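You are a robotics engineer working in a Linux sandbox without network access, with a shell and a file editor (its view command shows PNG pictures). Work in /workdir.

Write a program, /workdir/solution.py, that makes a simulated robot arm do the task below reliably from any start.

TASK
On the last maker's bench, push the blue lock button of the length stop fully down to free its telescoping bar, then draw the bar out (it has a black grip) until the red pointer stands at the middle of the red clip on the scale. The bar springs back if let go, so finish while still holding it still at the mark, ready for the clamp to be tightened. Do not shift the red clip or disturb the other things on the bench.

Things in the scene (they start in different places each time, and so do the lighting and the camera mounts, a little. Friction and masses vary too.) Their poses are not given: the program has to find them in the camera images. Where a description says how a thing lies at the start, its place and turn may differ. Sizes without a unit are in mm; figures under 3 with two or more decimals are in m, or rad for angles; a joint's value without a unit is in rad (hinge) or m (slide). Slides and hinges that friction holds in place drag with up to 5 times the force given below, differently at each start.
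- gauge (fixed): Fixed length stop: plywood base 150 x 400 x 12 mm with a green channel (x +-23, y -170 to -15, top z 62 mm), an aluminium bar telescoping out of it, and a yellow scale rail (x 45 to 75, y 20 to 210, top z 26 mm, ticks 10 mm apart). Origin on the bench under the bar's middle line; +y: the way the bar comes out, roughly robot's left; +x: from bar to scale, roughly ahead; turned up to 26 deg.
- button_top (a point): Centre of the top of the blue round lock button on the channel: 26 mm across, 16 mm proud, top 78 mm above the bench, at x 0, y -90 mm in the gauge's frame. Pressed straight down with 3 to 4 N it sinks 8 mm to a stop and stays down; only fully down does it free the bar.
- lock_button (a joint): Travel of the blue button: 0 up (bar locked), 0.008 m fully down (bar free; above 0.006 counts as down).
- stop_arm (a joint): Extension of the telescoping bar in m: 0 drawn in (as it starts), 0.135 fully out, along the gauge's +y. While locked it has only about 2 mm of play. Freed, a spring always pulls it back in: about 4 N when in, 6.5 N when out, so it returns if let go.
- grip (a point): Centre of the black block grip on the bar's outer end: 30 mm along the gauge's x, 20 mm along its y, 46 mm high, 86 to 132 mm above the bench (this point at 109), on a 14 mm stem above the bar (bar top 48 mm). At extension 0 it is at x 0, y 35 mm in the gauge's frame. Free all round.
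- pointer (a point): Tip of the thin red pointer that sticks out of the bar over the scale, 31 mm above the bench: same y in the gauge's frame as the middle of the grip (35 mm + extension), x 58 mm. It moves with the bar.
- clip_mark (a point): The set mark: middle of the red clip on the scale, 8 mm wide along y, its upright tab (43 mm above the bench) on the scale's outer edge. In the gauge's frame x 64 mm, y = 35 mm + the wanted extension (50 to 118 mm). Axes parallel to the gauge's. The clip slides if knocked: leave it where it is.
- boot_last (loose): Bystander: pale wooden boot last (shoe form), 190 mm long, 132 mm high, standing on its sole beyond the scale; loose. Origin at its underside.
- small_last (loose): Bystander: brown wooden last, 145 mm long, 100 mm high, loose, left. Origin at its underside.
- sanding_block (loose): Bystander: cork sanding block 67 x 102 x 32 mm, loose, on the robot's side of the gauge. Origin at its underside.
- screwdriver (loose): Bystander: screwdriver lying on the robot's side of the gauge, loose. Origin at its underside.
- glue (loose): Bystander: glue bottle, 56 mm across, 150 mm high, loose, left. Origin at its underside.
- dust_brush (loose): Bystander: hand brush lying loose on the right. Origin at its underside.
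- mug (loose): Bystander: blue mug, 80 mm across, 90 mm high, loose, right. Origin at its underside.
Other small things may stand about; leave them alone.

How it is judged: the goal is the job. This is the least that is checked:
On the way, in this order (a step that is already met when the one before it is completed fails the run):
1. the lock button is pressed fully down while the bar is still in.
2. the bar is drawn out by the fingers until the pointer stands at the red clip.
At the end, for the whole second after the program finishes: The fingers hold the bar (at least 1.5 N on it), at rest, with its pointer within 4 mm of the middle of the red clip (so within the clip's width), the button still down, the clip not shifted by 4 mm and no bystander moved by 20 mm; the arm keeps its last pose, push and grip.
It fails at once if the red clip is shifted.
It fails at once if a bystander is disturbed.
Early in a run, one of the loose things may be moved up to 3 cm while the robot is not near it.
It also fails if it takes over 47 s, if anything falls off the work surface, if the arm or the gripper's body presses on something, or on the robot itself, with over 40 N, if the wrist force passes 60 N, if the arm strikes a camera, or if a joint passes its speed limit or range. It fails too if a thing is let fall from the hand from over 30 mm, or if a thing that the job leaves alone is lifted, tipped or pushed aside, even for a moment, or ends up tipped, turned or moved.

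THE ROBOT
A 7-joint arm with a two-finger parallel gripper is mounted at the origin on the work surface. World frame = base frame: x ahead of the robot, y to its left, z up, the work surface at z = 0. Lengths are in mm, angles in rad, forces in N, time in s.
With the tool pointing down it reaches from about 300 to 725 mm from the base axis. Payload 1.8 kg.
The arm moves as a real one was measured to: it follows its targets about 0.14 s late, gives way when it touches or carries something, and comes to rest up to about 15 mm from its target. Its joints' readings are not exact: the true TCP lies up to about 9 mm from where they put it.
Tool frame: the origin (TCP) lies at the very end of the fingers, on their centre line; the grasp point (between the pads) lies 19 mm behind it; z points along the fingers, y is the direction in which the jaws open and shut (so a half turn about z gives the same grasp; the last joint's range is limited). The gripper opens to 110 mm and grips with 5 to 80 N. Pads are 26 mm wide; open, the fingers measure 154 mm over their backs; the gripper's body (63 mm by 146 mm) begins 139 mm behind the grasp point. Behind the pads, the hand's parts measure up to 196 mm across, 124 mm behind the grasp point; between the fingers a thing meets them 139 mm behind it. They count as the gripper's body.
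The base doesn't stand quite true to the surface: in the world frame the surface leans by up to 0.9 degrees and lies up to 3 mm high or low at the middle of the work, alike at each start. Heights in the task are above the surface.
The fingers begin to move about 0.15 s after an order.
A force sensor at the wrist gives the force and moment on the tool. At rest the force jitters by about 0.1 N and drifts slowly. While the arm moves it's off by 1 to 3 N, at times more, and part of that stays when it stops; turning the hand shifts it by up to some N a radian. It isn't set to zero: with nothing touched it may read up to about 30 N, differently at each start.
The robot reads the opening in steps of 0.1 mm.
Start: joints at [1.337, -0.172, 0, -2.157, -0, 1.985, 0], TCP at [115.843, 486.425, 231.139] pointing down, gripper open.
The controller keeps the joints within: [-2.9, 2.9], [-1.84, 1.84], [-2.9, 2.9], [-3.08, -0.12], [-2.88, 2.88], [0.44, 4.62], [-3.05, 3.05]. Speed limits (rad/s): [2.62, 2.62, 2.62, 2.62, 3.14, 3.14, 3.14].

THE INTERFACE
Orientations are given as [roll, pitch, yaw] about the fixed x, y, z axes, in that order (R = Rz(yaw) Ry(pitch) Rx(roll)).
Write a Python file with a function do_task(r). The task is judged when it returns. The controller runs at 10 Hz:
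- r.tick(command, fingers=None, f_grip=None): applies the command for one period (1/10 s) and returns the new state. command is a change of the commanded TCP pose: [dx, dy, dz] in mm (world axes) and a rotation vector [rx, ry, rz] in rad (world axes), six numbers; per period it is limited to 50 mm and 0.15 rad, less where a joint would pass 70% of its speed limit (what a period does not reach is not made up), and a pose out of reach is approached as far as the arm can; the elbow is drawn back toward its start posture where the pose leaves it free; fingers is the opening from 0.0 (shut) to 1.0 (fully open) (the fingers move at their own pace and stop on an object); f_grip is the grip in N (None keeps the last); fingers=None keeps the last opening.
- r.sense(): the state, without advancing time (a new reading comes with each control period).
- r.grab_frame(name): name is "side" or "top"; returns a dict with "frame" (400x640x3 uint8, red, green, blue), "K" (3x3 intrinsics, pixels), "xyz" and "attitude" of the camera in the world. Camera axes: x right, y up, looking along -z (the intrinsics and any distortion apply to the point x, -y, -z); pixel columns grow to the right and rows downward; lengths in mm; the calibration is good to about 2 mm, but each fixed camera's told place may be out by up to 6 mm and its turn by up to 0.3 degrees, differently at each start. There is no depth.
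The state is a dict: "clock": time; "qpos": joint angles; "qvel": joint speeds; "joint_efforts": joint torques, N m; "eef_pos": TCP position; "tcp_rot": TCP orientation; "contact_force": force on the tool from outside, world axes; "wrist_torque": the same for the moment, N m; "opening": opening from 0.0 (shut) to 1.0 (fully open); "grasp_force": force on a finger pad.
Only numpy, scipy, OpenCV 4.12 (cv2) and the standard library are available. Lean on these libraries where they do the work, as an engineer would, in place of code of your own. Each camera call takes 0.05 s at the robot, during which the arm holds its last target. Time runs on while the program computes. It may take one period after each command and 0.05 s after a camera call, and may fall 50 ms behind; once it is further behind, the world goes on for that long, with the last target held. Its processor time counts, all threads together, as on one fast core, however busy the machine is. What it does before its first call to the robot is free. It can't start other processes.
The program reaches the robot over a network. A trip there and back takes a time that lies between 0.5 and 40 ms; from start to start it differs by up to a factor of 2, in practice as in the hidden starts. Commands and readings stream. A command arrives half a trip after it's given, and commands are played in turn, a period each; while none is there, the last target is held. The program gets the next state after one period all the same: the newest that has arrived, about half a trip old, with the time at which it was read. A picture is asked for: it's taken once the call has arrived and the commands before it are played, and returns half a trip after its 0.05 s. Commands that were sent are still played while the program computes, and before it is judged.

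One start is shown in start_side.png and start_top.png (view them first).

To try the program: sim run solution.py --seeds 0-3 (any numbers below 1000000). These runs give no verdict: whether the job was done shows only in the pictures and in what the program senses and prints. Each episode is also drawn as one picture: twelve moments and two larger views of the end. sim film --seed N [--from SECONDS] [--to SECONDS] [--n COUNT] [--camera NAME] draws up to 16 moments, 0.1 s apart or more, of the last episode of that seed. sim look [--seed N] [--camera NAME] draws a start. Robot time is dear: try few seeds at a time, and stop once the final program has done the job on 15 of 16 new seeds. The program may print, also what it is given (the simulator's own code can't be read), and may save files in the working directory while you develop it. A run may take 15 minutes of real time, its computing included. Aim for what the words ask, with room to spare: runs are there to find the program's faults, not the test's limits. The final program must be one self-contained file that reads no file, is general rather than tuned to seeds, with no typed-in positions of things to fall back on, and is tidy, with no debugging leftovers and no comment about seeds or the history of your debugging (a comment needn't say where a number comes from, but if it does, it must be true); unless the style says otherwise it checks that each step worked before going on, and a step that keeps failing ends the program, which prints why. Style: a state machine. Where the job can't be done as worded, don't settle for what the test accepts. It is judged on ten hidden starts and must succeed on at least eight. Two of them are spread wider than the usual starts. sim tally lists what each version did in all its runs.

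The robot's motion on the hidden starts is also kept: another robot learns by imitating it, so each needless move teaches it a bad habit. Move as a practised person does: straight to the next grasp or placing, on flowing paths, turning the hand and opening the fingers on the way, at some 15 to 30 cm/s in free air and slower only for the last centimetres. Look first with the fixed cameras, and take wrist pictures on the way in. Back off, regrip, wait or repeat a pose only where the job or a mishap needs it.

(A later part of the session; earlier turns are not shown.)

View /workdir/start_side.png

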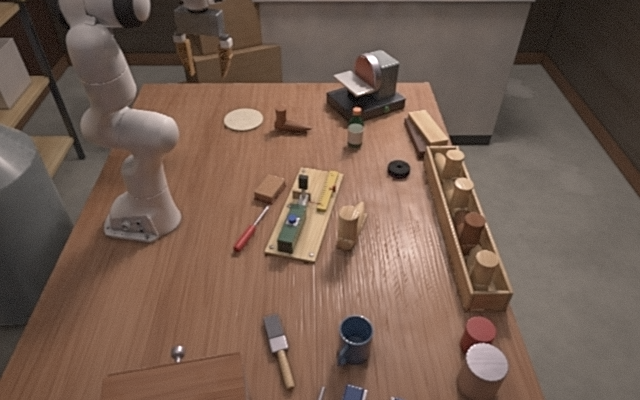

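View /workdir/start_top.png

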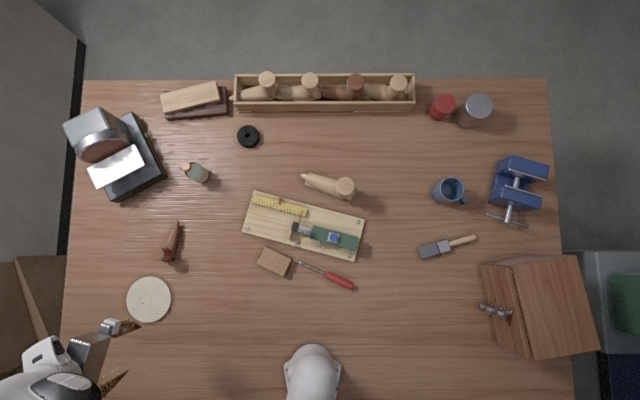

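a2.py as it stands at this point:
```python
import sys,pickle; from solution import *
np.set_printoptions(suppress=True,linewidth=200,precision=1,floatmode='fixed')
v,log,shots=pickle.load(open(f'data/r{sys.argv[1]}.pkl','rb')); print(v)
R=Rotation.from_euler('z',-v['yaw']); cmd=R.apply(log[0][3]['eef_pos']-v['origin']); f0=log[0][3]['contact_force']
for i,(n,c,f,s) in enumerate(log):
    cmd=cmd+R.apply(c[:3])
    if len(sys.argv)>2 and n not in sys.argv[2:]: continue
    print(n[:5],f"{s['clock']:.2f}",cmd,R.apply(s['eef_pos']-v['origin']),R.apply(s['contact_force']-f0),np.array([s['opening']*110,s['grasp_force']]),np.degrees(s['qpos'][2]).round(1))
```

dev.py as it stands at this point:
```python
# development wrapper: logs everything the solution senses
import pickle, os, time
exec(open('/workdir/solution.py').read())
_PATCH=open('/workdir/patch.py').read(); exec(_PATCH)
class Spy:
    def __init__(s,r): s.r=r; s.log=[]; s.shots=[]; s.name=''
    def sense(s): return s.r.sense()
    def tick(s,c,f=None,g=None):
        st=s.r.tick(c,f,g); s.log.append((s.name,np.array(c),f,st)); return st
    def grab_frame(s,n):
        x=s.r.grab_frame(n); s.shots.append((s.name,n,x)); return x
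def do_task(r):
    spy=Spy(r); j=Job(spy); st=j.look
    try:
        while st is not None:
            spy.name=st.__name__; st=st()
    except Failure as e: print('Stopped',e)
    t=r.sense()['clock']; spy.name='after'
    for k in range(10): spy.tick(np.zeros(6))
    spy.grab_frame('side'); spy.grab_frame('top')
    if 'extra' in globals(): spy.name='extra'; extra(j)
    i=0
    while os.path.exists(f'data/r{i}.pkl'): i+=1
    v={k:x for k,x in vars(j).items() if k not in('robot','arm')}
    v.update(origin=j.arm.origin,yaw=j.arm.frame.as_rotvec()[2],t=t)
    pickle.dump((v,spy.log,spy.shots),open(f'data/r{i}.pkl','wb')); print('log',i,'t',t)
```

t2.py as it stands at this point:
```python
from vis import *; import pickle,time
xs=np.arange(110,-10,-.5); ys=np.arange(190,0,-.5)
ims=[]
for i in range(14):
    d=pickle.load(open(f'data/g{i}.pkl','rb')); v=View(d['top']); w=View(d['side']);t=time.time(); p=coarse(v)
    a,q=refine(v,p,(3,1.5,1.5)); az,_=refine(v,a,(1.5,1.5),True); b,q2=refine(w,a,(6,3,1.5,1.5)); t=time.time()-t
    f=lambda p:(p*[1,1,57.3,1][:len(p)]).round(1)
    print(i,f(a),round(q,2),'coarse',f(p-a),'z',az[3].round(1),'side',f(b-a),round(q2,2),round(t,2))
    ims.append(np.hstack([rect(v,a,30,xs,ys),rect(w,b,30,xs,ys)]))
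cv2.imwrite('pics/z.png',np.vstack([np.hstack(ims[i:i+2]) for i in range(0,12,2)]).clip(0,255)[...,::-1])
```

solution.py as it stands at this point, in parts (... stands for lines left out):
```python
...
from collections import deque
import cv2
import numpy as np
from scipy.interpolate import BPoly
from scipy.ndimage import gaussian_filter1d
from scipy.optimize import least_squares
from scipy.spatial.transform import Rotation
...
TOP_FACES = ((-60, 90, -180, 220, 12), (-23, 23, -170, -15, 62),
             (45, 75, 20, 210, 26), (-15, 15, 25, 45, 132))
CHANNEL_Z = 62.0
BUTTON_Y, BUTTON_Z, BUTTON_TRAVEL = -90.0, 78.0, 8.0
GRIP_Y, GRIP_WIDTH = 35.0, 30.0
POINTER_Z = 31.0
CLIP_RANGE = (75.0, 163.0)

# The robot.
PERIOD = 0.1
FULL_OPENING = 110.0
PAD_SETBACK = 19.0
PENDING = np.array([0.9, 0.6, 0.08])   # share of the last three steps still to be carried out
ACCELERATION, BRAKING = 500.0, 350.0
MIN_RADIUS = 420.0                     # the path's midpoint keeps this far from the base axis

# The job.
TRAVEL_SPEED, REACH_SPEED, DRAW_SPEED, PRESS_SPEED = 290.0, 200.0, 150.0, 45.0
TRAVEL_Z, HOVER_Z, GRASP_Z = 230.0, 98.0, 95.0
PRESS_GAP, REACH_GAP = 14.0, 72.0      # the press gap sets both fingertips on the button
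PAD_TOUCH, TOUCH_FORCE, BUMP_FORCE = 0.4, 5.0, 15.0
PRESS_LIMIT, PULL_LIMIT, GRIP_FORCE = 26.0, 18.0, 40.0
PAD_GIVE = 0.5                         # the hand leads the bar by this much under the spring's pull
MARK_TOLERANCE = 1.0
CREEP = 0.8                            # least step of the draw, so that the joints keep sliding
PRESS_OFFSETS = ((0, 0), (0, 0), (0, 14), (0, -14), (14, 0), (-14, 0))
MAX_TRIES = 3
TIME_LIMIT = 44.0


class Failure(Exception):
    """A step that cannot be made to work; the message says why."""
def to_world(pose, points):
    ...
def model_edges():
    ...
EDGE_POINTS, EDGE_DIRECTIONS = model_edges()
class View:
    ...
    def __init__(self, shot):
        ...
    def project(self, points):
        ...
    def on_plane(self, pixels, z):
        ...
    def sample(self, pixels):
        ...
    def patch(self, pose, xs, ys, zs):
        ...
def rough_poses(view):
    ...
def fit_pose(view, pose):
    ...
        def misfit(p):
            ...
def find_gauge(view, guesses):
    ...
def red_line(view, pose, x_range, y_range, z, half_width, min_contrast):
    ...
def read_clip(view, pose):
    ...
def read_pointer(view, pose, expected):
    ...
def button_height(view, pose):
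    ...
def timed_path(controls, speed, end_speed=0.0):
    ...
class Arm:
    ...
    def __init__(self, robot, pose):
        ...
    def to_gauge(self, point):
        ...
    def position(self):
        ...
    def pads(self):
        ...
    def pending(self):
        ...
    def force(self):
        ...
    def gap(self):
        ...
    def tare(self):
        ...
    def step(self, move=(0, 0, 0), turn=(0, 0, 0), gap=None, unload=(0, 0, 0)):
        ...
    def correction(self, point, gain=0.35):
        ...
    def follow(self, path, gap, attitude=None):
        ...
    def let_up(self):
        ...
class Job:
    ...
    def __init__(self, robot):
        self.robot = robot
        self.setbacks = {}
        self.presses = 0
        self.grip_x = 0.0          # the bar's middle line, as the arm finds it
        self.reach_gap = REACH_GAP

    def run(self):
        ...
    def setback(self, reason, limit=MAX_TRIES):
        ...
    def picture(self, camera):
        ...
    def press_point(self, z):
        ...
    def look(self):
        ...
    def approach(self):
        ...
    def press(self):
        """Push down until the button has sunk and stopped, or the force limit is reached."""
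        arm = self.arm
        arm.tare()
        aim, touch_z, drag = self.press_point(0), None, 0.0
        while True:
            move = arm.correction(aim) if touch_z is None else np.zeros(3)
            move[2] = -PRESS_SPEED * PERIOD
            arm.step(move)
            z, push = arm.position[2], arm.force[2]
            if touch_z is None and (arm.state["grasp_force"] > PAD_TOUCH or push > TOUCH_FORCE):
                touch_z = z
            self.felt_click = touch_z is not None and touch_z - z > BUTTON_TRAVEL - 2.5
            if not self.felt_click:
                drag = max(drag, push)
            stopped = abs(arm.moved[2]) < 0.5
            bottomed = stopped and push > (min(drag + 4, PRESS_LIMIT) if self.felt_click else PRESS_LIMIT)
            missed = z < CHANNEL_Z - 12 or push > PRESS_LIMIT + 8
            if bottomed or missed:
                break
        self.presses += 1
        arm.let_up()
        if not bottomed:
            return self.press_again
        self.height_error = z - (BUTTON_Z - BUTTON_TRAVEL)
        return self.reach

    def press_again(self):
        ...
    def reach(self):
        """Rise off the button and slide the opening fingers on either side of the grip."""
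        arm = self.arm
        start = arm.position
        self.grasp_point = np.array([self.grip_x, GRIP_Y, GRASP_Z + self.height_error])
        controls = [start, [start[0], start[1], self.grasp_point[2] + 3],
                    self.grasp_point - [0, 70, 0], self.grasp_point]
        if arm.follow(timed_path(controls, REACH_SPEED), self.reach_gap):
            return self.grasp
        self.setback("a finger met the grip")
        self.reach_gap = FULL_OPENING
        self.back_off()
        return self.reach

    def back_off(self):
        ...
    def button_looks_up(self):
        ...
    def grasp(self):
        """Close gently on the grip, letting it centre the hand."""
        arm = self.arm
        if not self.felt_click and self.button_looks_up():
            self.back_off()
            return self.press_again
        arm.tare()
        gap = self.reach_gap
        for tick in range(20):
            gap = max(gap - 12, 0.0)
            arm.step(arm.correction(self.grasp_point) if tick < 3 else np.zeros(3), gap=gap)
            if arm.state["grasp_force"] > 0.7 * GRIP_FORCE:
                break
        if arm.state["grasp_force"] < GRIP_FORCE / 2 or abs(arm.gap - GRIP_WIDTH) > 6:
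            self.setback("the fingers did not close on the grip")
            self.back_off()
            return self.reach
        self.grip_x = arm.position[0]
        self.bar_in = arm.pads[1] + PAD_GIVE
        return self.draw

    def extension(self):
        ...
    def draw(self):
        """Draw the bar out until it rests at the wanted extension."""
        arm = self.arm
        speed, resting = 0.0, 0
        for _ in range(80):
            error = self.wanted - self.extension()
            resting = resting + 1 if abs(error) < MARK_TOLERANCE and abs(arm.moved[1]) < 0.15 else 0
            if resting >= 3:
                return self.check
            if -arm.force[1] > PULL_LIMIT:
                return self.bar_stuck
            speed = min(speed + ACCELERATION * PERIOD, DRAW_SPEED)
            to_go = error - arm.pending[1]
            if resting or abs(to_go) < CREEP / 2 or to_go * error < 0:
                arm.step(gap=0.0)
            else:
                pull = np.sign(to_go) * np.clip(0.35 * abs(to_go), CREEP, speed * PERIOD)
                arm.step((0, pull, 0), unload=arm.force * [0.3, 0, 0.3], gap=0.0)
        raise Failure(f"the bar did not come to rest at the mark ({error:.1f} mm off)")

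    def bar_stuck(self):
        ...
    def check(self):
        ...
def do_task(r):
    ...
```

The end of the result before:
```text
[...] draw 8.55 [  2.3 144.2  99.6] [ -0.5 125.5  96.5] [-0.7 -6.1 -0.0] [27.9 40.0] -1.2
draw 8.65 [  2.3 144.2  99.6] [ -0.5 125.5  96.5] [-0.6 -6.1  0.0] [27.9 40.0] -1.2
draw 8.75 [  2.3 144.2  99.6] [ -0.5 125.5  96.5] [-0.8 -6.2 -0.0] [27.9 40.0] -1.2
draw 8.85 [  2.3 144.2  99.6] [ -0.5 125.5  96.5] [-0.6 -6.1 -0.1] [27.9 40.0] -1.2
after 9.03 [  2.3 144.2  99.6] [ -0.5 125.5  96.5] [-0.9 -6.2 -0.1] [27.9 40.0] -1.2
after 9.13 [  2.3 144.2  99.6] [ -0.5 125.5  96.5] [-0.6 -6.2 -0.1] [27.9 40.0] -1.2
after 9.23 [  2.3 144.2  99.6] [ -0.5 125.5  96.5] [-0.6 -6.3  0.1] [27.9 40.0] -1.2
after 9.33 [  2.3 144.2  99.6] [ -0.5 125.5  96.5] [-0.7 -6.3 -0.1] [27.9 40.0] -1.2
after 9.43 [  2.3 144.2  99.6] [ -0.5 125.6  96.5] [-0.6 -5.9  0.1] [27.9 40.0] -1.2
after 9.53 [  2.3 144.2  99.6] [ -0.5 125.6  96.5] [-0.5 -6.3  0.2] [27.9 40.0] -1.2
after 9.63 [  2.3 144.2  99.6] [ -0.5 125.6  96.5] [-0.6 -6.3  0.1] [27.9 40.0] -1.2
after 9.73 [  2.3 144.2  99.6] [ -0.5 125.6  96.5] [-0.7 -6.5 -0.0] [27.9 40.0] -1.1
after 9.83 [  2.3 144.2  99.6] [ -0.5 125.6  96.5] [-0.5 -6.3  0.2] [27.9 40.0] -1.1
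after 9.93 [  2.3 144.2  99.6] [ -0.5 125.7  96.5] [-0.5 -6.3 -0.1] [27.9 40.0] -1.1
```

```bash
cd /workdir; python3 - <<'E'
s=open('solution.py').read()
def rep(a,b):
    global s
    assert s.count(a)==1,a
    s=s.replace(a,b)
rep('''            if resting or abs(to_go) < CREEP / 2 or to_go * error < 0:
                arm.step(gap=0.0)
            else:
                pull = np.sign(to_go) * np.clip(0.35 * abs(to_go), CREEP, speed * PERIOD)
                arm.step((0, pull, 0), unload=arm.force * [0.3, 0, 0.3], gap=0.0)
''','''            if abs(error) < MARK_TOLERANCE and abs(to_go) < MARK_TOLERANCE:
                arm.step(unload=(0, -heading * EASE, 0), gap=0.0)
                heading = 0.0
            elif abs(to_go) < CREEP / 2 or to_go * error < 0:
                arm.step(gap=0.0)
            else:
                heading = np.sign(to_go)
                pull = heading * np.clip(0.35 * abs(to_go), CREEP, speed * PERIOD)
                arm.step((0, pull, 0), unload=arm.force * [0.3, 0, 0.3], gap=0.0)
''')
rep("speed, resting = 0.0, 0","speed, heading, resting = 0.0, 0.0, 0")
rep("PRESS_OFFSETS =","EASE = 2.0                             # taken back at the mark, so that the joints stop creeping\nPRESS_OFFSETS =")
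open('solution.py','w').write(s)
E
cat > patch.py <<'E'
def extra(j):
    a=j.arm; a.state=j.robot.sense(); e=j.extension(); h=[]
    for k in range(60):
        a.step((0,np.clip(.4*(133-j.extension()-a.pending[1]),2.5,12),0),gap=0.)
        if j.extension()>128 and abs(a.moved[1])<.15: break
    print('final err by encoder %.2f, end stop at %.2f, force %.1f'%(e-j.wanted,j.extension(),a.force[1]))
E
sim run dev.py --seeds 4-9 | grep -v drawn
cat > a3.py <<'E'
import sys,pickle; from solution import *
np.set_printoptions(suppress=True,linewidth=200,precision=1,floatmode='fixed')
ims=[]
for i in range(int(sys.argv[1]),int(sys.argv[2])+1):
    v,log,shots=pickle.load(open(f'data/r{i}.pkl','rb'))
    R=Rotation.from_euler('z',-v['yaw']); P=lambda n:np.array([R.apply(s['eef_pos']-v['origin']) for m,c,f,s in log if m==n])
    pr=P('press')[-3]; af=P('after'); g=P('grasp'); re=np.vstack([P('reach'),g[:3]]); near=re[re[:,1]>5]
    F=np.array([s['grasp_force'] for m,c,f,s in log if m=='press'])*2
    print(i,'yaw %.0f'%np.degrees(v['yaw']),v['origin'][:2],'press dx %.1f y %.1f'%(pr[0]-v['grip_x'],pr[1]+90),'gx %.1f dz %.1f'%(v['grip_x'],v['height_error']),v['felt_click'],'drag %.0f'%np.median(F[F>.5][:-3]),'reach dx %.1f'%abs(near[:,0]-v['grip_x']).max(),'want',v['wanted'],'drift %.2f'%np.ptp(af[:,1]),'ndraw',len(P('draw')),'t %.1f'%v['t'],v['setbacks'])
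    if v['side_pose'] is not None:
        s=View([x for n,c,x in shots if n=='after' and c=='side'][0]); y=35+v['wanted']
        im=s.patch(v['side_pose'],np.arange(90,-10,-.33),np.arange(y+50,y-50,-.33),30.).astype(np.uint8)[...,::-1].copy()
        cv2.putText(im,str(i),(3,15),0,.5,(255,255,255)); ims.append(im[:300,:300])
while len(ims)%4: ims.append(ims[0]*0)
cv2.imwrite('pics/z.png',np.vstack([np.hstack(ims[i:i+4]) for i in range(0,len(ims),4)]))
E
python3 a3.py 1 8
```

View /workdir/pics/z.png

```text
seed 4: ran (13.01 s)
  peaks (forces smoothed over 0.04 s; joint_speed as a share of its limit): {'wrist_N': 21.12, 'joint_speed': 0.28}
  printed:
    Holding the bar 91.5 mm out; pointer seen +1.5 mm from the clip.
    final err by encoder -0.10, end stop at 136.26, force -9.8
    log 6 t 9.425
seed 5: ran (13.14 s)
  peaks (forces smoothed over 0.04 s; joint_speed as a share of its limit): {'wrist_N': 25.08, 'joint_speed': 0.25}
  printed:
    Holding the bar 53.0 mm out; pointer seen +0.5 mm from the clip.
    final err by encoder -0.27, end stop at 136.42, force -10.4
    log 3 t 9.1417
seed 6: ran (13.32 s)
  peaks (forces smoothed over 0.04 s; joint_speed as a share of its limit): {'wrist_N': 21.71, 'joint_speed': 0.31}
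  printed:
    Holding the bar 116.8 mm out; pointer seen +2.5 mm from the clip.
    final err by encoder -0.06, end stop at 136.21, force -9.9
    log 5 t 9.925
seed 7: ran (12.59 s)
  peaks (forces smoothed over 0.04 s; joint_speed as a share of its limit): {'wrist_N': 16.25, 'joint_speed': 0.21}
  printed:
    Holding the bar 69.0 mm out; pointer seen -0.8 mm from the clip.
    final err by encoder -0.15, end stop at 136.34, force -10.7
    log 4 t 8.8167
seed 8: ran (12.53 s)
  peaks (forces smoothed over 0.04 s; joint_speed as a share of its limit): {'wrist_N': 19.25, 'joint_speed': 0.28}
  printed:
    Holding the bar 110.5 mm out by the arm's readings; pointer not seen.
    final err by encoder 0.16, end stop at 136.34, force -9.5
    log 7 t 9.0333
seed 9: ran (13.32 s)
  peaks (forces smoothed over 0.04 s; joint_speed as a share of its limit): {'wrist_N': 26.48, 'joint_speed': 0.3}
  printed:
    Holding the bar 97.8 mm out; pointer seen +0.0 mm from the clip.
    final err by encoder -0.08, end stop at 136.45, force -12.5
    log 8 t 9.7333
6 run
1 yaw 4 [ 543.7 -158.3] press dx 0.7 y 1.4 gx 4.5 dz -0.0 True drag 9 reach dx 9.1 want 55.75 drift 0.24 ndraw 20 t 9.3 {}
2 yaw -21 [533.6  11.9] press dx 0.1 y 0.4 gx 0.6 dz 1.6 True drag 3 reach dx 5.4 want 90.25 drift 0.15 ndraw 23 t 8.9 {}
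3 yaw -11 [514.2 -68.4] press dx -7.0 y 0.1 gx 7.9 dz -0.1 True drag 7 reach dx 9.5 want 53.0 drift 0.01 ndraw 20 t 9.1 {}
4 yaw -14 [459.4 -25.4] press dx -4.9 y 0.4 gx 5.7 dz 0.9 True drag 5 reach dx 9.8 want 69.0 drift 0.01 ndraw 21 t 8.8 {}
5 yaw -7 [ 628.6 -101.4] press dx -0.1 y 2.4 gx 5.8 dz 0.5 True drag 12 reach dx 9.7 want 116.75 drift 0.01 ndraw 25 t 9.9 {}
6 yaw -22 [ 563.2 -107.6] press dx -7.9 y 1.4 gx 9.9 dz -0.4 True drag 5 reach dx 15.3 want 91.5 drift 0.01 ndraw 23 t 9.4 {}
7 yaw 15 [565.8 130.4] press dx -3.4 y 1.9 gx 6.1 dz 2.5 True drag 6 reach dx 9.1 want 110.5 drift 0.01 ndraw 24 t 9.0 {}
8 yaw 14 [ 478.4 -141.1] press dx -3.9 y -0.4 gx 5.3 dz -1.0 True drag 12 reach dx 10.5 want 97.75 drift 0.01 ndraw 23 t 9.7 {}
```

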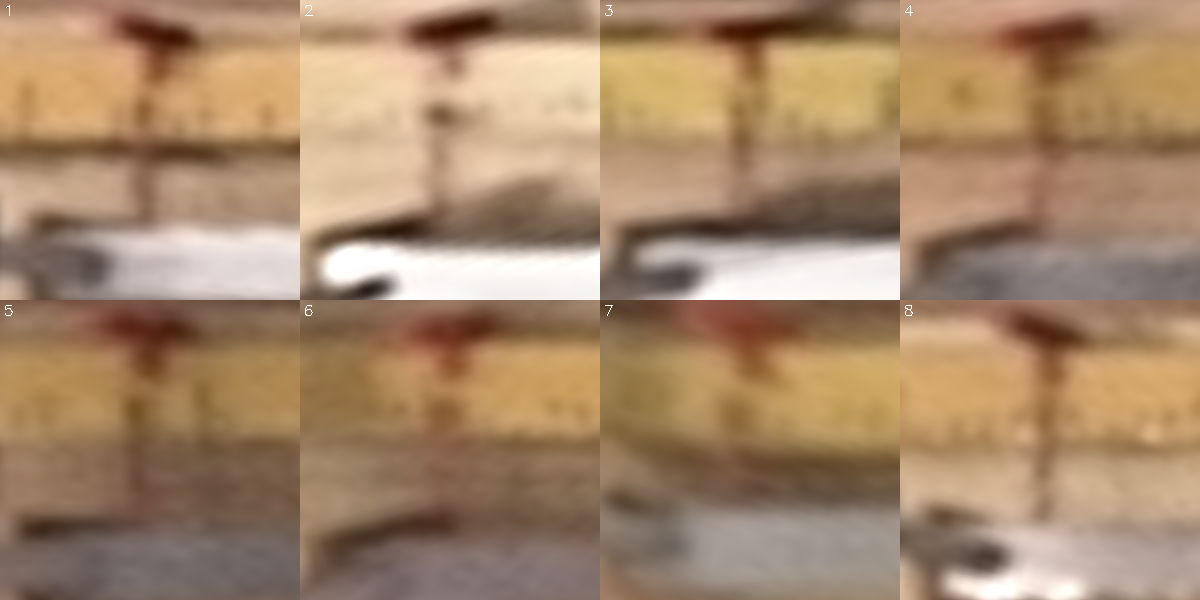

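```bash
cd /workdir; python3 - <<'E'
s=open('solution.py').read()
def rep(a,b):
    global s
    assert s.count(a)==1,a
    s=s.replace(a,b)
rep("PAD_GIVE = 0.5                         # the hand leads the bar by this much under the spring's pull","PAD_GIVE = 0.8                         # the hand leads the bar by about this much under load")
rep("14.0, 72.0 ","14.0, 78.0 ")
rep("self.grip_x = 0.0          # the bar's middle line, as the arm finds it","self.grip_x = REACH_SHORTFALL      # the bar's middle line in the arm's readings")
rep("ACCELERATION, BRAKING =","REACH_SHORTFALL = 4.0                  # the fingers stand about this far short of their reading\nACCELERATION, BRAKING =")
rep("gap = max(gap - 12, 0.0)","gap = max(gap - 13, 0.0)")
open('solution.py','w').write(s)
E
echo "PRESS_OFFSETS=((0,16),)+PRESS_OFFSETS[1:]" > patch.py; sim run dev.py --seeds 10 | grep -v drawn
echo "PRESS_OFFSETS=((0,-16),)+PRESS_OFFSETS[1:]" > patch.py; sim run dev.py --seeds 10 | grep -v drawn
echo "PRESS_OFFSETS=((0,-38),)+PRESS_OFFSETS[1:]" > patch.py; sim run dev.py --seeds 13 | grep -v drawn
echo "PRESS_OFFSETS=((-27,0),)+PRESS_OFFSETS[1:]" > patch.py; sim run dev.py --seeds 12 | grep -v drawn
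for i in 9 10; do python3 a2.py $i press | tail -n 11; done; python3 a2.py 11 | tail -n +40 | cut -c1-110
```

```text
seed 10: ran (11.87 s)
  peaks (forces smoothed over 0.04 s; joint_speed as a share of its limit): {'wrist_N': 23.04, 'joint_speed': 0.26}
  printed:
    Holding the bar 84.8 mm out; pointer seen +1.0 mm from the clip.
    log 9 t 9.4083
1 run
seed 10: ran (11.97 s)
  peaks (forces smoothed over 0.04 s; joint_speed as a share of its limit): {'wrist_N': 25.62, 'joint_speed': 0.27}
  printed:
    Holding the bar 84.8 mm out; pointer seen +1.0 mm from the clip.
    log 10 t 9.5083
1 run
seed 13: ran (18.33 s)
  peaks (forces smoothed over 0.04 s; joint_speed as a share of its limit): {'wrist_N': 28.65, 'joint_speed': 0.27}
  printed:
    Trying again: the lock button did not go down.
    Holding the bar 54.8 mm out; pointer seen +0.5 mm from the clip.
    log 11 t 15.8417
1 run
seed 12: ran (13.97 s)
  peaks (forces smoothed over 0.04 s; joint_speed as a share of its limit): {'wrist_N': 19.87, 'joint_speed': 0.21}
  printed:
    Trying again: the lock button did not go down.
    Holding the bar 74.8 mm out; pointer seen +0.5 mm from the clip.
    log 12 t 11.5167
1 run
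press 4.33 [  5.8 -73.2  70.5] [  5.9 -71.3  79.4] [-0.8  0.1  4.0] [14.0  2.4] -21.9
press 4.43 [  5.8 -73.2  66.0] [  6.4 -71.1  78.2] [-2.1 -1.0 10.0] [14.0  4.9] -21.2
press 4.53 [  5.8 -73.2  61.5] [  6.5 -71.0  77.6] [-3.1 -1.5 11.0] [14.0  5.5] -20.5
press 4.63 [  5.8 -73.2  57.0] [  6.6 -70.9  76.9] [-3.0 -1.8 11.3] [14.0  5.5] -19.7
press 4.73 [  5.8 -73.2  52.5] [  6.6 -70.8  75.5] [-2.7 -1.8 11.1] [14.0  5.5] -19.0
press 4.83 [  5.8 -73.2  48.0] [  6.5 -70.8  73.2] [-2.3 -1.5 12.1] [14.0  5.5] -18.2
press 4.93 [  5.8 -73.2  43.5] [  6.4 -70.8  70.5] [-2.2 -1.1 11.6] [14.0  5.6] -17.4
press 5.03 [  5.8 -73.2  39.0] [  6.7 -70.7  68.6] [-4.7 -2.5 19.1] [14.0  9.5] -16.7
press 5.13 [  5.8 -73.2  34.5] [  6.8 -70.7  68.2] [-5.8 -2.3 21.1] [14.0 10.7] -16.2
press 5.23 [  5.8 -73.2  54.4] [  6.8 -70.8  68.1] [-6.0 -2.1 21.8] [14.0 11.5] -15.6
press 5.33 [  5.8 -73.2  74.2] [  6.7 -71.0  70.0] [-2.9 -1.6 10.7] [14.0  5.8] -15.1
press 4.33 [   6.0 -105.4   70.6] [   6.1 -103.5   79.7] [-1.3 -0.2  6.5] [14.0  3.9] -23.2
press 4.43 [   6.0 -105.4   66.1] [   6.1 -103.5   78.9] [-2.7 -0.9 11.0] [14.0  6.4] -22.4
press 4.53 [   6.0 -105.4   61.6] [   6.1 -103.4   78.5] [-3.4 -1.8 11.0] [14.1  6.5] -21.7
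press 4.63 [   6.0 -105.4   57.1] [   6.1 -103.4   77.6] [-3.3 -1.9 11.4] [14.1  6.6] -20.9
press 4.73 [   6.0 -105.4   52.6] [   6.1 -103.3   75.9] [-2.9 -2.1 11.1] [14.1  6.6] -20.0
press 4.83 [   6.0 -105.4   48.1] [   6.0 -103.3   73.4] [-2.5 -1.8 12.2] [14.1  6.5] -19.2
press 4.93 [   6.0 -105.4   43.6] [   6.0 -103.3   70.6] [-3.2 -1.6 14.6] [14.1  8.5] -18.4
press 5.03 [   6.0 -105.4   39.1] [   6.0 -103.3   69.7] [-6.0 -2.9 21.5] [14.1 12.3] -17.8
press 5.13 [   6.0 -105.4   34.6] [   6.0 -103.3   69.4] [-7.0 -2.8 23.8] [14.1 13.6] -17.1
press 5.23 [   6.0 -105.4   55.0] [   6.1 -103.4   69.5] [-6.8 -2.6 21.7] [14.1 13.2] -16.5
press 5.33 [   6.0 -105.4   75.4] [   6.2 -103.4   70.7] [-3.2 -1.5 10.2] [14.1  7.9] -16.0
press 4.06 [   8.7 -128.7   89.9] [   8.1 -130.3   97.7] [ 0.1 -0.4 -0.3] [14.0  0.0] -35.1
press 4.16 [   7.8 -128.2   85.4] [   7.6 -129.9   94.0] [ 0.9  0.2 -0.0] [14.0  0.0] -33.8
press 4.26 [   7.1 -127.9   80.9] [   6.8 -129.3   90.4] [ 0.0 -0.3 -0.1] [14.0  0.0] -32.5
press 4.36 [   6.5 -127.6   76.4] [   5.8 -128.8   86.6] [-0.3  0.2  0.0] [14.0  0.0] -31.3
press 4.46 [   6.3 -127.5   71.9] [   4.9 -128.3   82.4] [ 0.0 -0.7  0.6] [14.0  0.0] -30.1
press 4.56 [   6.2 -127.5   67.4] [   4.3 -128.0   77.9] [ 0.1 -0.4  0.8] [14.0  0.0] -28.9
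press 4.66 [   6.1 -127.5   62.9] [   4.0 -127.8   73.4] [ 0.1  0.5 -0.5] [14.0  0.0] -27.8
press 4.76 [   6.2 -127.6   58.4] [   4.0 -127.8   68.8] [-0.3  0.3  0.0] [14.0  0.0] -26.7
press 4.86 [   6.2 -127.6   53.9] [   4.0 -127.8   64.2] [-0.6  0.4 -0.0] [14.0  0.0] -25.7
press 4.96 [   6.2 -127.7   49.4] [   4.5 -127.8   63.1] [-4.8  0.8 10.6] [14.0  4.9] -24.8
press 5.06 [   6.2 -127.7   44.9] [   4.4 -127.8   62.7] [-4.2 -0.1 15.4] [14.0  7.7] -23.9
press 5.16 [   6.2 -127.7   40.4] [   4.4 -127.8   62.6] [-4.9  0.2 17.9] [14.0  8.8] -23.1
press 5.26 [   6.2 -127.7   35.9] [   4.5 -127.8   62.5] [-6.4  0.1 20.6] [14.0 10.2] -22.2
press 5.36 [   6.2 -127.7   31.4] [   4.5 -127.8   62.4] [-7.3 -0.4 23.9] [14.0 11.7] -21.4
press 5.46 [   6.2 -127.7   26.9] [   4.6 -127.8   62.2] [-8.6 -0.2 26.7] [14.0 13.1] -20.6
press 5.56 [   6.2 -127.7   47.6] [   4.7 -127.8   62.4] [-8.6 -0.5 24.9] [14.0 12.5] -19.9
press 5.66 [   6.2 -127.7   68.2] [   4.7 -127.8   63.1] [-5.4 -0.9 11.8] [14.0  6.0] -19.3
reach 5.76 [   6.2 -127.4   71.1] [   4.6 -127.7   63.8] [ 0.3 -0.8  0.9] [14.0  0.4] -18.8
reach 5.86 [   6.2 -124.2   76.4] [   5.2 -126.0   63.9] [-0.4 -0.1  0.6] [15.6  0.3] -18.2
reach 5.96 [   5.9 -117.1   81.9] [   6.5 -123.3   64.6] [ 0.4 -0.2  0.2] [46.2  0.0] -17.5
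reach 6.06 [   5.2 -103.7   87.8] [   7.7 -118.7   67.1] [ 0.7 -0.4  0.2] [73.4  0.0] -16.8
reach 6.16 [  4.2 -85.3  92.7] [   8.2 -110.1   71.7] [ 1.7 -0.8 -0.9] [77.5  0.0] -15.8
reach 6.26 [  3.3 -66.3  95.9] [  8.7 -96.1  77.8] [ 0.9 -0.4  0.1] [77.9  0.0] -14.3
reach 6.36 [  2.2 -47.1  97.4] [  9.3 -78.3  84.1] [ 0.0 -0.5  0.4] [77.9  0.0] -12.5
reach 6.46 [  0.9 -27.8  97.5] [  9.8 -58.7  89.0] [ 0.8 -0.2  0.3] [77.9  0.0] -10.8
reach 6.56 [-0.5 -9.5 96.5] [  9.9 -38.5  91.7] [ 2.0  0.2 -0.1] [77.9  0.0] -9.3
reach 6.66 [-1.8  5.7 95.2] [  9.2 -18.5  92.0] [ 0.8 -0.0 -1.3] [77.9  0.0] -7.9
reach 6.76 [-2.9 17.7 94.1] [ 6.9 -0.2 91.0] [ 0.7 -0.6 -0.7] [77.9  0.0] -6.7
reach 6.86 [-3.2 26.3 93.5] [ 4.0 14.7 89.7] [-0.2  0.2 -1.0] [77.9  0.0] -5.8
reach 6.96 [-2.9 31.6 93.1] [ 1.8 25.7 88.9] [-1.0  0.8 -1.3] [77.9  0.0] -5.0
reach 7.06 [-2.1 32.7 92.8] [ 0.7 32.7 88.8] [ 1.0 -0.1  0.2] [77.9  0.0] -4.4
grasp 7.16 [-1.3 31.8 92.4] [ 0.3 35.9 88.8] [ 0.1  0.8 -0.0] [77.9  0.0] -4.1
grasp 7.26 [-0.4 31.4 92.1] [ 0.2 36.2 88.8] [ 0.4 -0.1  0.1] [76.4  0.0] -4.1
grasp 7.36 [ 0.5 31.2 91.7] [ 0.2 36.2 88.8] [ 0.3 -0.0  0.1] [64.9  0.0] -4.1
grasp 7.46 [ 0.5 31.2 91.7] [ 0.2 36.2 88.8] [ 0.1 -0.1  0.2] [52.1  0.0] -4.1
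grasp 7.56 [ 0.5 31.2 91.7] [ 0.2 36.1 88.8] [ 0.2 -0.3 -0.1] [39.0  0.2] -4.1
grasp 7.66 [ 0.5 31.2 91.7] [ 4.9 36.2 89.4] [ 3.4 -0.2 -2.1] [27.8 40.0] -4.1
draw 7.76 [ 1.4 36.2 91.3] [ 4.9 36.2 89.4] [ 3.3  0.1 -2.0] [27.8 40.0] -4.1
draw 7.86 [ 2.4 46.2 90.9] [ 4.9 36.3 89.4] [ 3.3 -2.0 -2.5] [27.8 40.0] -4.1
draw 7.96 [ 3.4 61.2 90.4] [ 4.9 36.6 89.4] [ 3.8 -5.8 -1.2] [27.8 40.0] -3.9
draw 8.06 [ 4.5 73.5 90.2] [ 5.0 38.7 89.3] [  1.4 -10.8   1.5] [27.8 40.0] -3.4
draw 8.16 [ 4.9 84.7 90.9] [ 5.0 38.8 89.3] [  2.1 -14.8   0.5] [27.8 40.0] -3.0
draw 8.26 [ 5.5 96.6 91.2] [ 5.0 38.9 89.3] [  1.2 -18.1   0.3] [27.8 40.0] -2.7
bar_s 8.36 [ 5.3 67.7 90.3] [ 5.0 38.7 89.2] [ -0.1 -17.7   1.2] [27.8 40.0] -2.4
bar_s 8.46 [ 5.2 53.2 89.7] [ 5.0 38.2 89.2] [ 0.2 -7.7  0.9] [29.4  6.1] -2.5
bar_s 8.56 [ 5.1 45.7 89.5] [ 4.0 43.8 89.1] [ 0.4  1.5 -0.6] [59.9  0.0] -2.2
bar_s 8.66 [ 4.6 44.7 89.3] [ 3.6 45.9 89.0] [0.2 0.2 0.1] [75.8  0.0] -2.2
bar_s 8.76 [ 4.6 42.2 89.2] [ 3.7 45.4 89.0] [ 0.1 -0.1  0.2] [77.7  0.0] -2.3
bar_s 8.86 [ 4.7 35.2 89.1] [ 3.9 44.1 89.0] [0.0 0.3 0.3] [77.9  0.0] -2.3
bar_s 8.96 [ 4.8 23.9 88.8] [ 4.5 40.5 89.1] [-1.3  0.4 -0.6] [77.9  0.0] -2.5
bar_s 9.06 [ 4.8  8.6 88.4] [ 5.4 33.0 88.9] [0.5 1.4 0.7] [77.9  0.0] -2.8
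bar_s 9.16 [ 4.6 -5.4 88.0] [ 6.1 20.6 88.3] [0.3 0.2 0.4] [77.9  0.0] -3.3
bar_s 9.26 [  4.3 -16.4  87.8] [ 6.4  4.9 87.4] [ 0.4 -0.1 -0.6] [77.9  0.0] -3.9
bar_s 9.36 [  4.0 -24.4  87.8] [  6.3 -10.3  86.5] [-0.4 -1.1 -0.1] [77.9  0.0] -4.5
bar_s 9.46 [  3.7 -29.1  88.0] [  6.1 -22.3  85.8] [ 0.6 -0.5  0.8] [77.9  0.0] -4.9
bar_s 9.56 [  3.5 -29.7  88.4] [  5.8 -29.6  85.4] [ 0.2 -0.6 -0.0] [77.9  0.0] -5.1
press 9.66 [  3.6 -28.4  90.8] [  5.7 -32.5  85.3] [ 0.2 -0.4 -0.2] [77.9  0.0] -5.1
press 9.76 [  3.6 -29.6  97.1] [  5.7 -32.4  85.3] [0.4 0.3 0.4] [76.4  0.0] -5.0
press 9.86 [  3.5 -34.2 104.1] [  6.0 -32.1  86.1] [0.3 0.2 0.0] [45.8  0.0] -5.0
press 9.96 [  3.3 -42.0 111.0] [  6.9 -32.7  89.1] [ 0.3  0.4 -0.0] [18.6  0.0] -5.0
press 10.06 [  2.8 -52.8 117.0] [  6.5 -36.1  94.6] [-0.6  1.5 -0.2] [14.5  0.0] -5.0
press 10.16 [  2.5 -64.7 120.4] [  5.8 -43.6 101.7] [ 1.3  1.4 -1.1] [14.1  0.0] -5.1
press 10.26 [  2.4 -74.8 120.6] [  5.4 -54.8 108.5] [0.4 1.1 1.0] [14.0  0.0] -5.4
press 10.36 [  2.3 -81.8 118.3] [  5.1 -67.4 112.8] [ 0.2 -1.0  1.7] [14.0  0.0] -5.8
press 10.46 [  2.2 -85.9 113.9] [  4.6 -78.3 113.7] [ 0.2 -1.0  0.4] [14.0  0.0] -6.1
press 10.56 [  2.4 -87.3 108.4] [  3.9 -85.4 113.7] [-0.0 -0.6  1.0] [14.0  0.0] -6.3
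press 10.66 [  2.7 -87.4 103.9] [  3.0 -88.6 112.8] [-0.2 -0.7  0.5] [14.0  0.0] -6.3
press 10.76 [  3.2 -87.5  99.4] [  1.6 -89.1 110.1] [-0.1  0.5 -0.3] [14.0  0.0] -6.3
press 10.86 [  4.1 -87.7  94.9] [  1.3 -89.1 106.0] [0.3 0.1 0.4] [14.0  0.0] -6.3
press 10.96 [  5.0 -88.0  90.4] [  1.6 -88.9 101.0] [-0.4  0.4  0.3] [14.0  0.0] -6.2
press 11.06 [  5.7 -88.2  85.9] [  2.3 -88.8  95.8] [-0.1  1.1  0.4] [14.0  0.0] -6.1
press 11.16 [  6.1 -88.5  81.4] [  3.2 -88.9  90.9] [ 0.7 -0.0 -0.3] [14.0  0.0] -6.0
press 11.26 [  6.4 -88.7  76.9] [  4.0 -89.2  86.2] [0.8 0.7 1.1] [14.0  0.0] -5.8
press 11.36 [  6.5 -88.9  72.4] [  4.6 -89.6  81.6] [ 0.4 -0.3  0.2] [14.0  0.0] -5.6
press 11.46 [  6.5 -88.9  67.9] [  4.9 -89.7  78.6] [-1.6  0.3  6.9] [14.0  3.8] -5.5
press 11.56 [  6.5 -88.9  63.4] [  4.9 -89.8  78.5] [-2.3  0.4  7.9] [14.0  3.7] -5.3
press 11.66 [  6.5 -88.9  58.9] [  4.9 -89.8  78.0] [-2.2  0.2  7.6] [14.0  3.8] -5.1
press 11.76 [  6.5 -88.9  54.4] [  4.9 -89.7  76.3] [-2.3  0.9  7.7] [14.0  3.8] -5.0
press 11.86 [  6.5 -88.9  49.9] [  4.8 -89.7  73.0] [-1.7  0.6  7.3] [14.0  3.9] -4.8
press 11.96 [  6.5 -88.9  45.4] [  5.1 -89.7  70.6] [-6.5  0.1 20.5] [14.0 10.2] -4.7
press 12.06 [  6.5 -88.9  40.9] [  5.1 -89.7  70.7] [-5.7  0.5 18.8] [14.0  9.4] -4.6
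press 12.16 [  6.5 -88.9  58.8] [  5.1 -89.7  70.6] [-5.8  0.6 19.1] [14.0  9.6] -4.4
press 12.26 [  6.5 -88.9  76.6] [  5.0 -89.7  71.3] [-3.5  0.3  9.3] [14.0  4.7] -4.3
reach 12.36 [  6.5 -88.7  79.7] [  5.0 -89.7  72.1] [-0.7  0.2  1.3] [14.0  0.6] -4.2
reach 12.46 [  6.5 -86.1  86.0] [  5.6 -89.6  72.6] [-0.0  0.3 -0.1] [15.6  0.0] -4.1
reach 12.56 [  6.3 -80.0  91.7] [  6.3 -88.6  73.9] [ 0.5 -0.1 -0.6] [46.2  0.0] -4.0
reach 12.66 [  5.9 -68.8  97.2] [  7.2 -85.5  77.2] [ 0.3 -0.9  0.1] [73.4  0.0] -3.7
reach 12.76 [  5.3 -50.4 101.9] [  7.9 -79.1  82.3] [-0.3  0.1 -0.3] [77.5  0.0] -3.0
reach 12.86 [  4.5 -30.6 104.4] [  8.4 -67.6  88.1] [ 1.5 -0.4  0.5] [77.9  0.0] -1.9
reach 12.96 [  3.7 -11.3 105.3] [  8.4 -50.4  93.3] [0.1 1.2 1.1] [77.9  0.0] -0.6
reach 13.06 [  2.9   4.9 105.2] [  8.0 -29.3  96.8] [-0.1 -1.9  2.0] [77.9  0.0] 0.6
reach 13.16 [  2.2  17.7 104.6] [ 7.2 -8.1 98.2] [ 0.1 -0.3  0.4] [77.9  0.0] 1.6
reach 13.26 [  1.8  27.0 103.9] [ 5.8  9.5 98.3] [-0.1  1.5  1.2] [77.9  0.0] 2.4
reach 13.36 [  1.8  32.8 103.3] [ 4.5 21.9 98.3] [-0.4  1.0  0.5] [77.9  0.0] 2.9
reach 13.46 [  2.1  34.8 102.7] [ 3.6 29.5 98.3] [ 0.1  0.4 -1.0] [77.9  0.0] 3.2
grasp 13.56 [  2.5  34.6 102.1] [ 3.1 32.9 98.3] [-0.0  0.1 -0.1] [77.9  0.0] 3.3
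grasp 13.66 [  2.9  34.8 101.5] [ 3.1 33.4 98.3] [ 0.5 -0.4 -0.2] [76.4  0.0] 3.3
grasp 13.76 [  3.3  35.3 101.0] [ 3.1 33.4 98.3] [ 0.3 -0.2  0.2] [64.9  0.0] 3.3
grasp 13.86 [  3.3  35.3 101.0] [ 3.1 33.4 98.3] [ 0.3 -0.0 -0.0] [52.1  0.0] 3.3
grasp 13.96 [  3.3  35.3 101.0] [ 3.1 33.4 98.3] [ 0.4 -0.2  0.1] [39.0  0.0] 3.3
grasp 14.06 [  3.3  35.3 101.0] [ 5.1 33.4 98.6] [ 1.5  1.0 -0.2] [27.8 40.0] 3.2
draw 14.16 [  3.8  40.3 100.8] [ 5.1 33.5 98.6] [ 1.8 -0.5 -0.7] [27.8 40.0] 3.2
draw 14.26 [  4.3  50.3 100.6] [ 5.0 33.7 98.6] [ 2.6 -3.9 -0.8] [27.8 40.0] 3.2
draw 14.36 [  5.1  65.3 100.2] [ 5.0 34.8 98.6] [ 4.0 -5.9 -1.7] [27.8 40.0] 3.2
draw 14.46 [ 6.3 77.3 99.7] [ 5.0 40.6 98.7] [ 2.2 -6.9 -0.2] [27.8 40.0] 3.2
draw 14.56 [ 7.0 87.1 99.5] [ 5.0 51.3 98.8] [ 2.2 -5.2 -0.5] [27.8 40.0] 3.3
draw 14.66 [ 7.7 94.2 99.3] [ 4.9 63.7 98.9] [ 1.4 -5.7  0.4] [27.8 40.0] 3.6
draw 14.76 [ 8.1 98.4 99.4] [ 4.8 74.6 99.0] [ 0.7 -4.6  1.4] [27.8 40.0] 3.8
draw 14.86 [  8.3 100.4  99.7] [ 4.7 81.9 99.1] [-0.1 -5.1  0.4] [27.8 40.0] 3.9
draw 14.96 [  8.3 101.2  99.7] [ 4.7 85.6 99.2] [ 0.3 -4.9  1.0] [27.8 40.0] 3.9
draw 15.06 [  8.4 102.0 100.0] [ 4.6 86.9 99.2] [-0.3 -5.7  0.8] [27.8 40.0] 3.9
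draw 15.16 [  8.4 102.8 100.1] [ 4.6 87.1 99.2] [-0.4 -5.3  0.8] [27.8 40.0] 3.9
draw 15.26 [  8.2 103.6 100.3] [ 4.6 87.4 99.2] [-0.1 -5.5  0.5] [27.8 40.0] 3.9
draw 15.36 [  8.2 103.6 100.3] [ 4.6 88.0 99.2] [-0.1 -5.5  0.7] [27.8 40.0] 3.9
draw 15.46 [  8.2 101.6 100.3] [ 4.6 88.8 99.2] [ 0.3 -5.3  0.5] [27.8 40.0] 3.9
draw 15.56 [  8.2 101.6 100.3] [ 4.6 88.8 99.2] [-0.4 -4.8  0.7] [27.8 40.0] 3.9
draw 15.66 [  8.2 101.6 100.3] [ 4.6 88.8 99.2] [-0.2 -4.8  0.8] [27.8 40.0] 3.7
draw 15.76 [  8.2 101.6 100.3] [ 4.6 88.8 99.2] [-0.2 -4.8  0.7] [27.8 40.0] 3.6
after 15.94 [  8.2 101.6 100.3] [ 4.6 88.8 99.2] [-0.2 -4.8  0.8] [27.8 40.0] 3.4
after 16.04 [  8.2 101.6 100.3] [ 4.6 88.8 99.2] [-0.3 -4.7  0.9] [27.8 40.0] 3.4
after 16.14 [  8.2 101.6 100.3] [ 4.6 88.8 99.2] [-0.1 -4.6  0.6] [27.8 40.0] 3.3
after 16.24 [  8.2 101.6 100.3] [ 4.6 88.8 99.2] [-0.3 -4.7  0.8] [27.8 40.0] 3.2
after 16.34 [  8.2 101.6 100.3] [ 4.6 88.8 99.2] [-0.4 -4.7  0.9] [27.8 40.0] 3.1
after 16.44 [  8.2 101.6 100.3] [ 4.6 88.8 99.2] [-0.2 -4.6  0.8] [27.8 40.0] 3.0
after 16.54 [  8.2 101.6 100.3] [ 4.6 88.8 99.2] [-0.3 -4.4  0.8] [27.8 40.0] 2.9
after 16.64 [  8.2 101.6 100.3] [ 4.6 88.8 99.2] [-0.2 -4.4  0.9] [27.8 40.0] 2.8
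after 16.74 [  8.2 101.6 100.3] [ 4.6 88.8 99.2] [-0.1 -4.4  0.7] [27.8 40.0] 2.7
after 16.84 [  8.2 101.6 100.3] [ 4.6 88.8 99.2] [-0.3 -4.6  0.8] [27.8 40.0] 2.6
```

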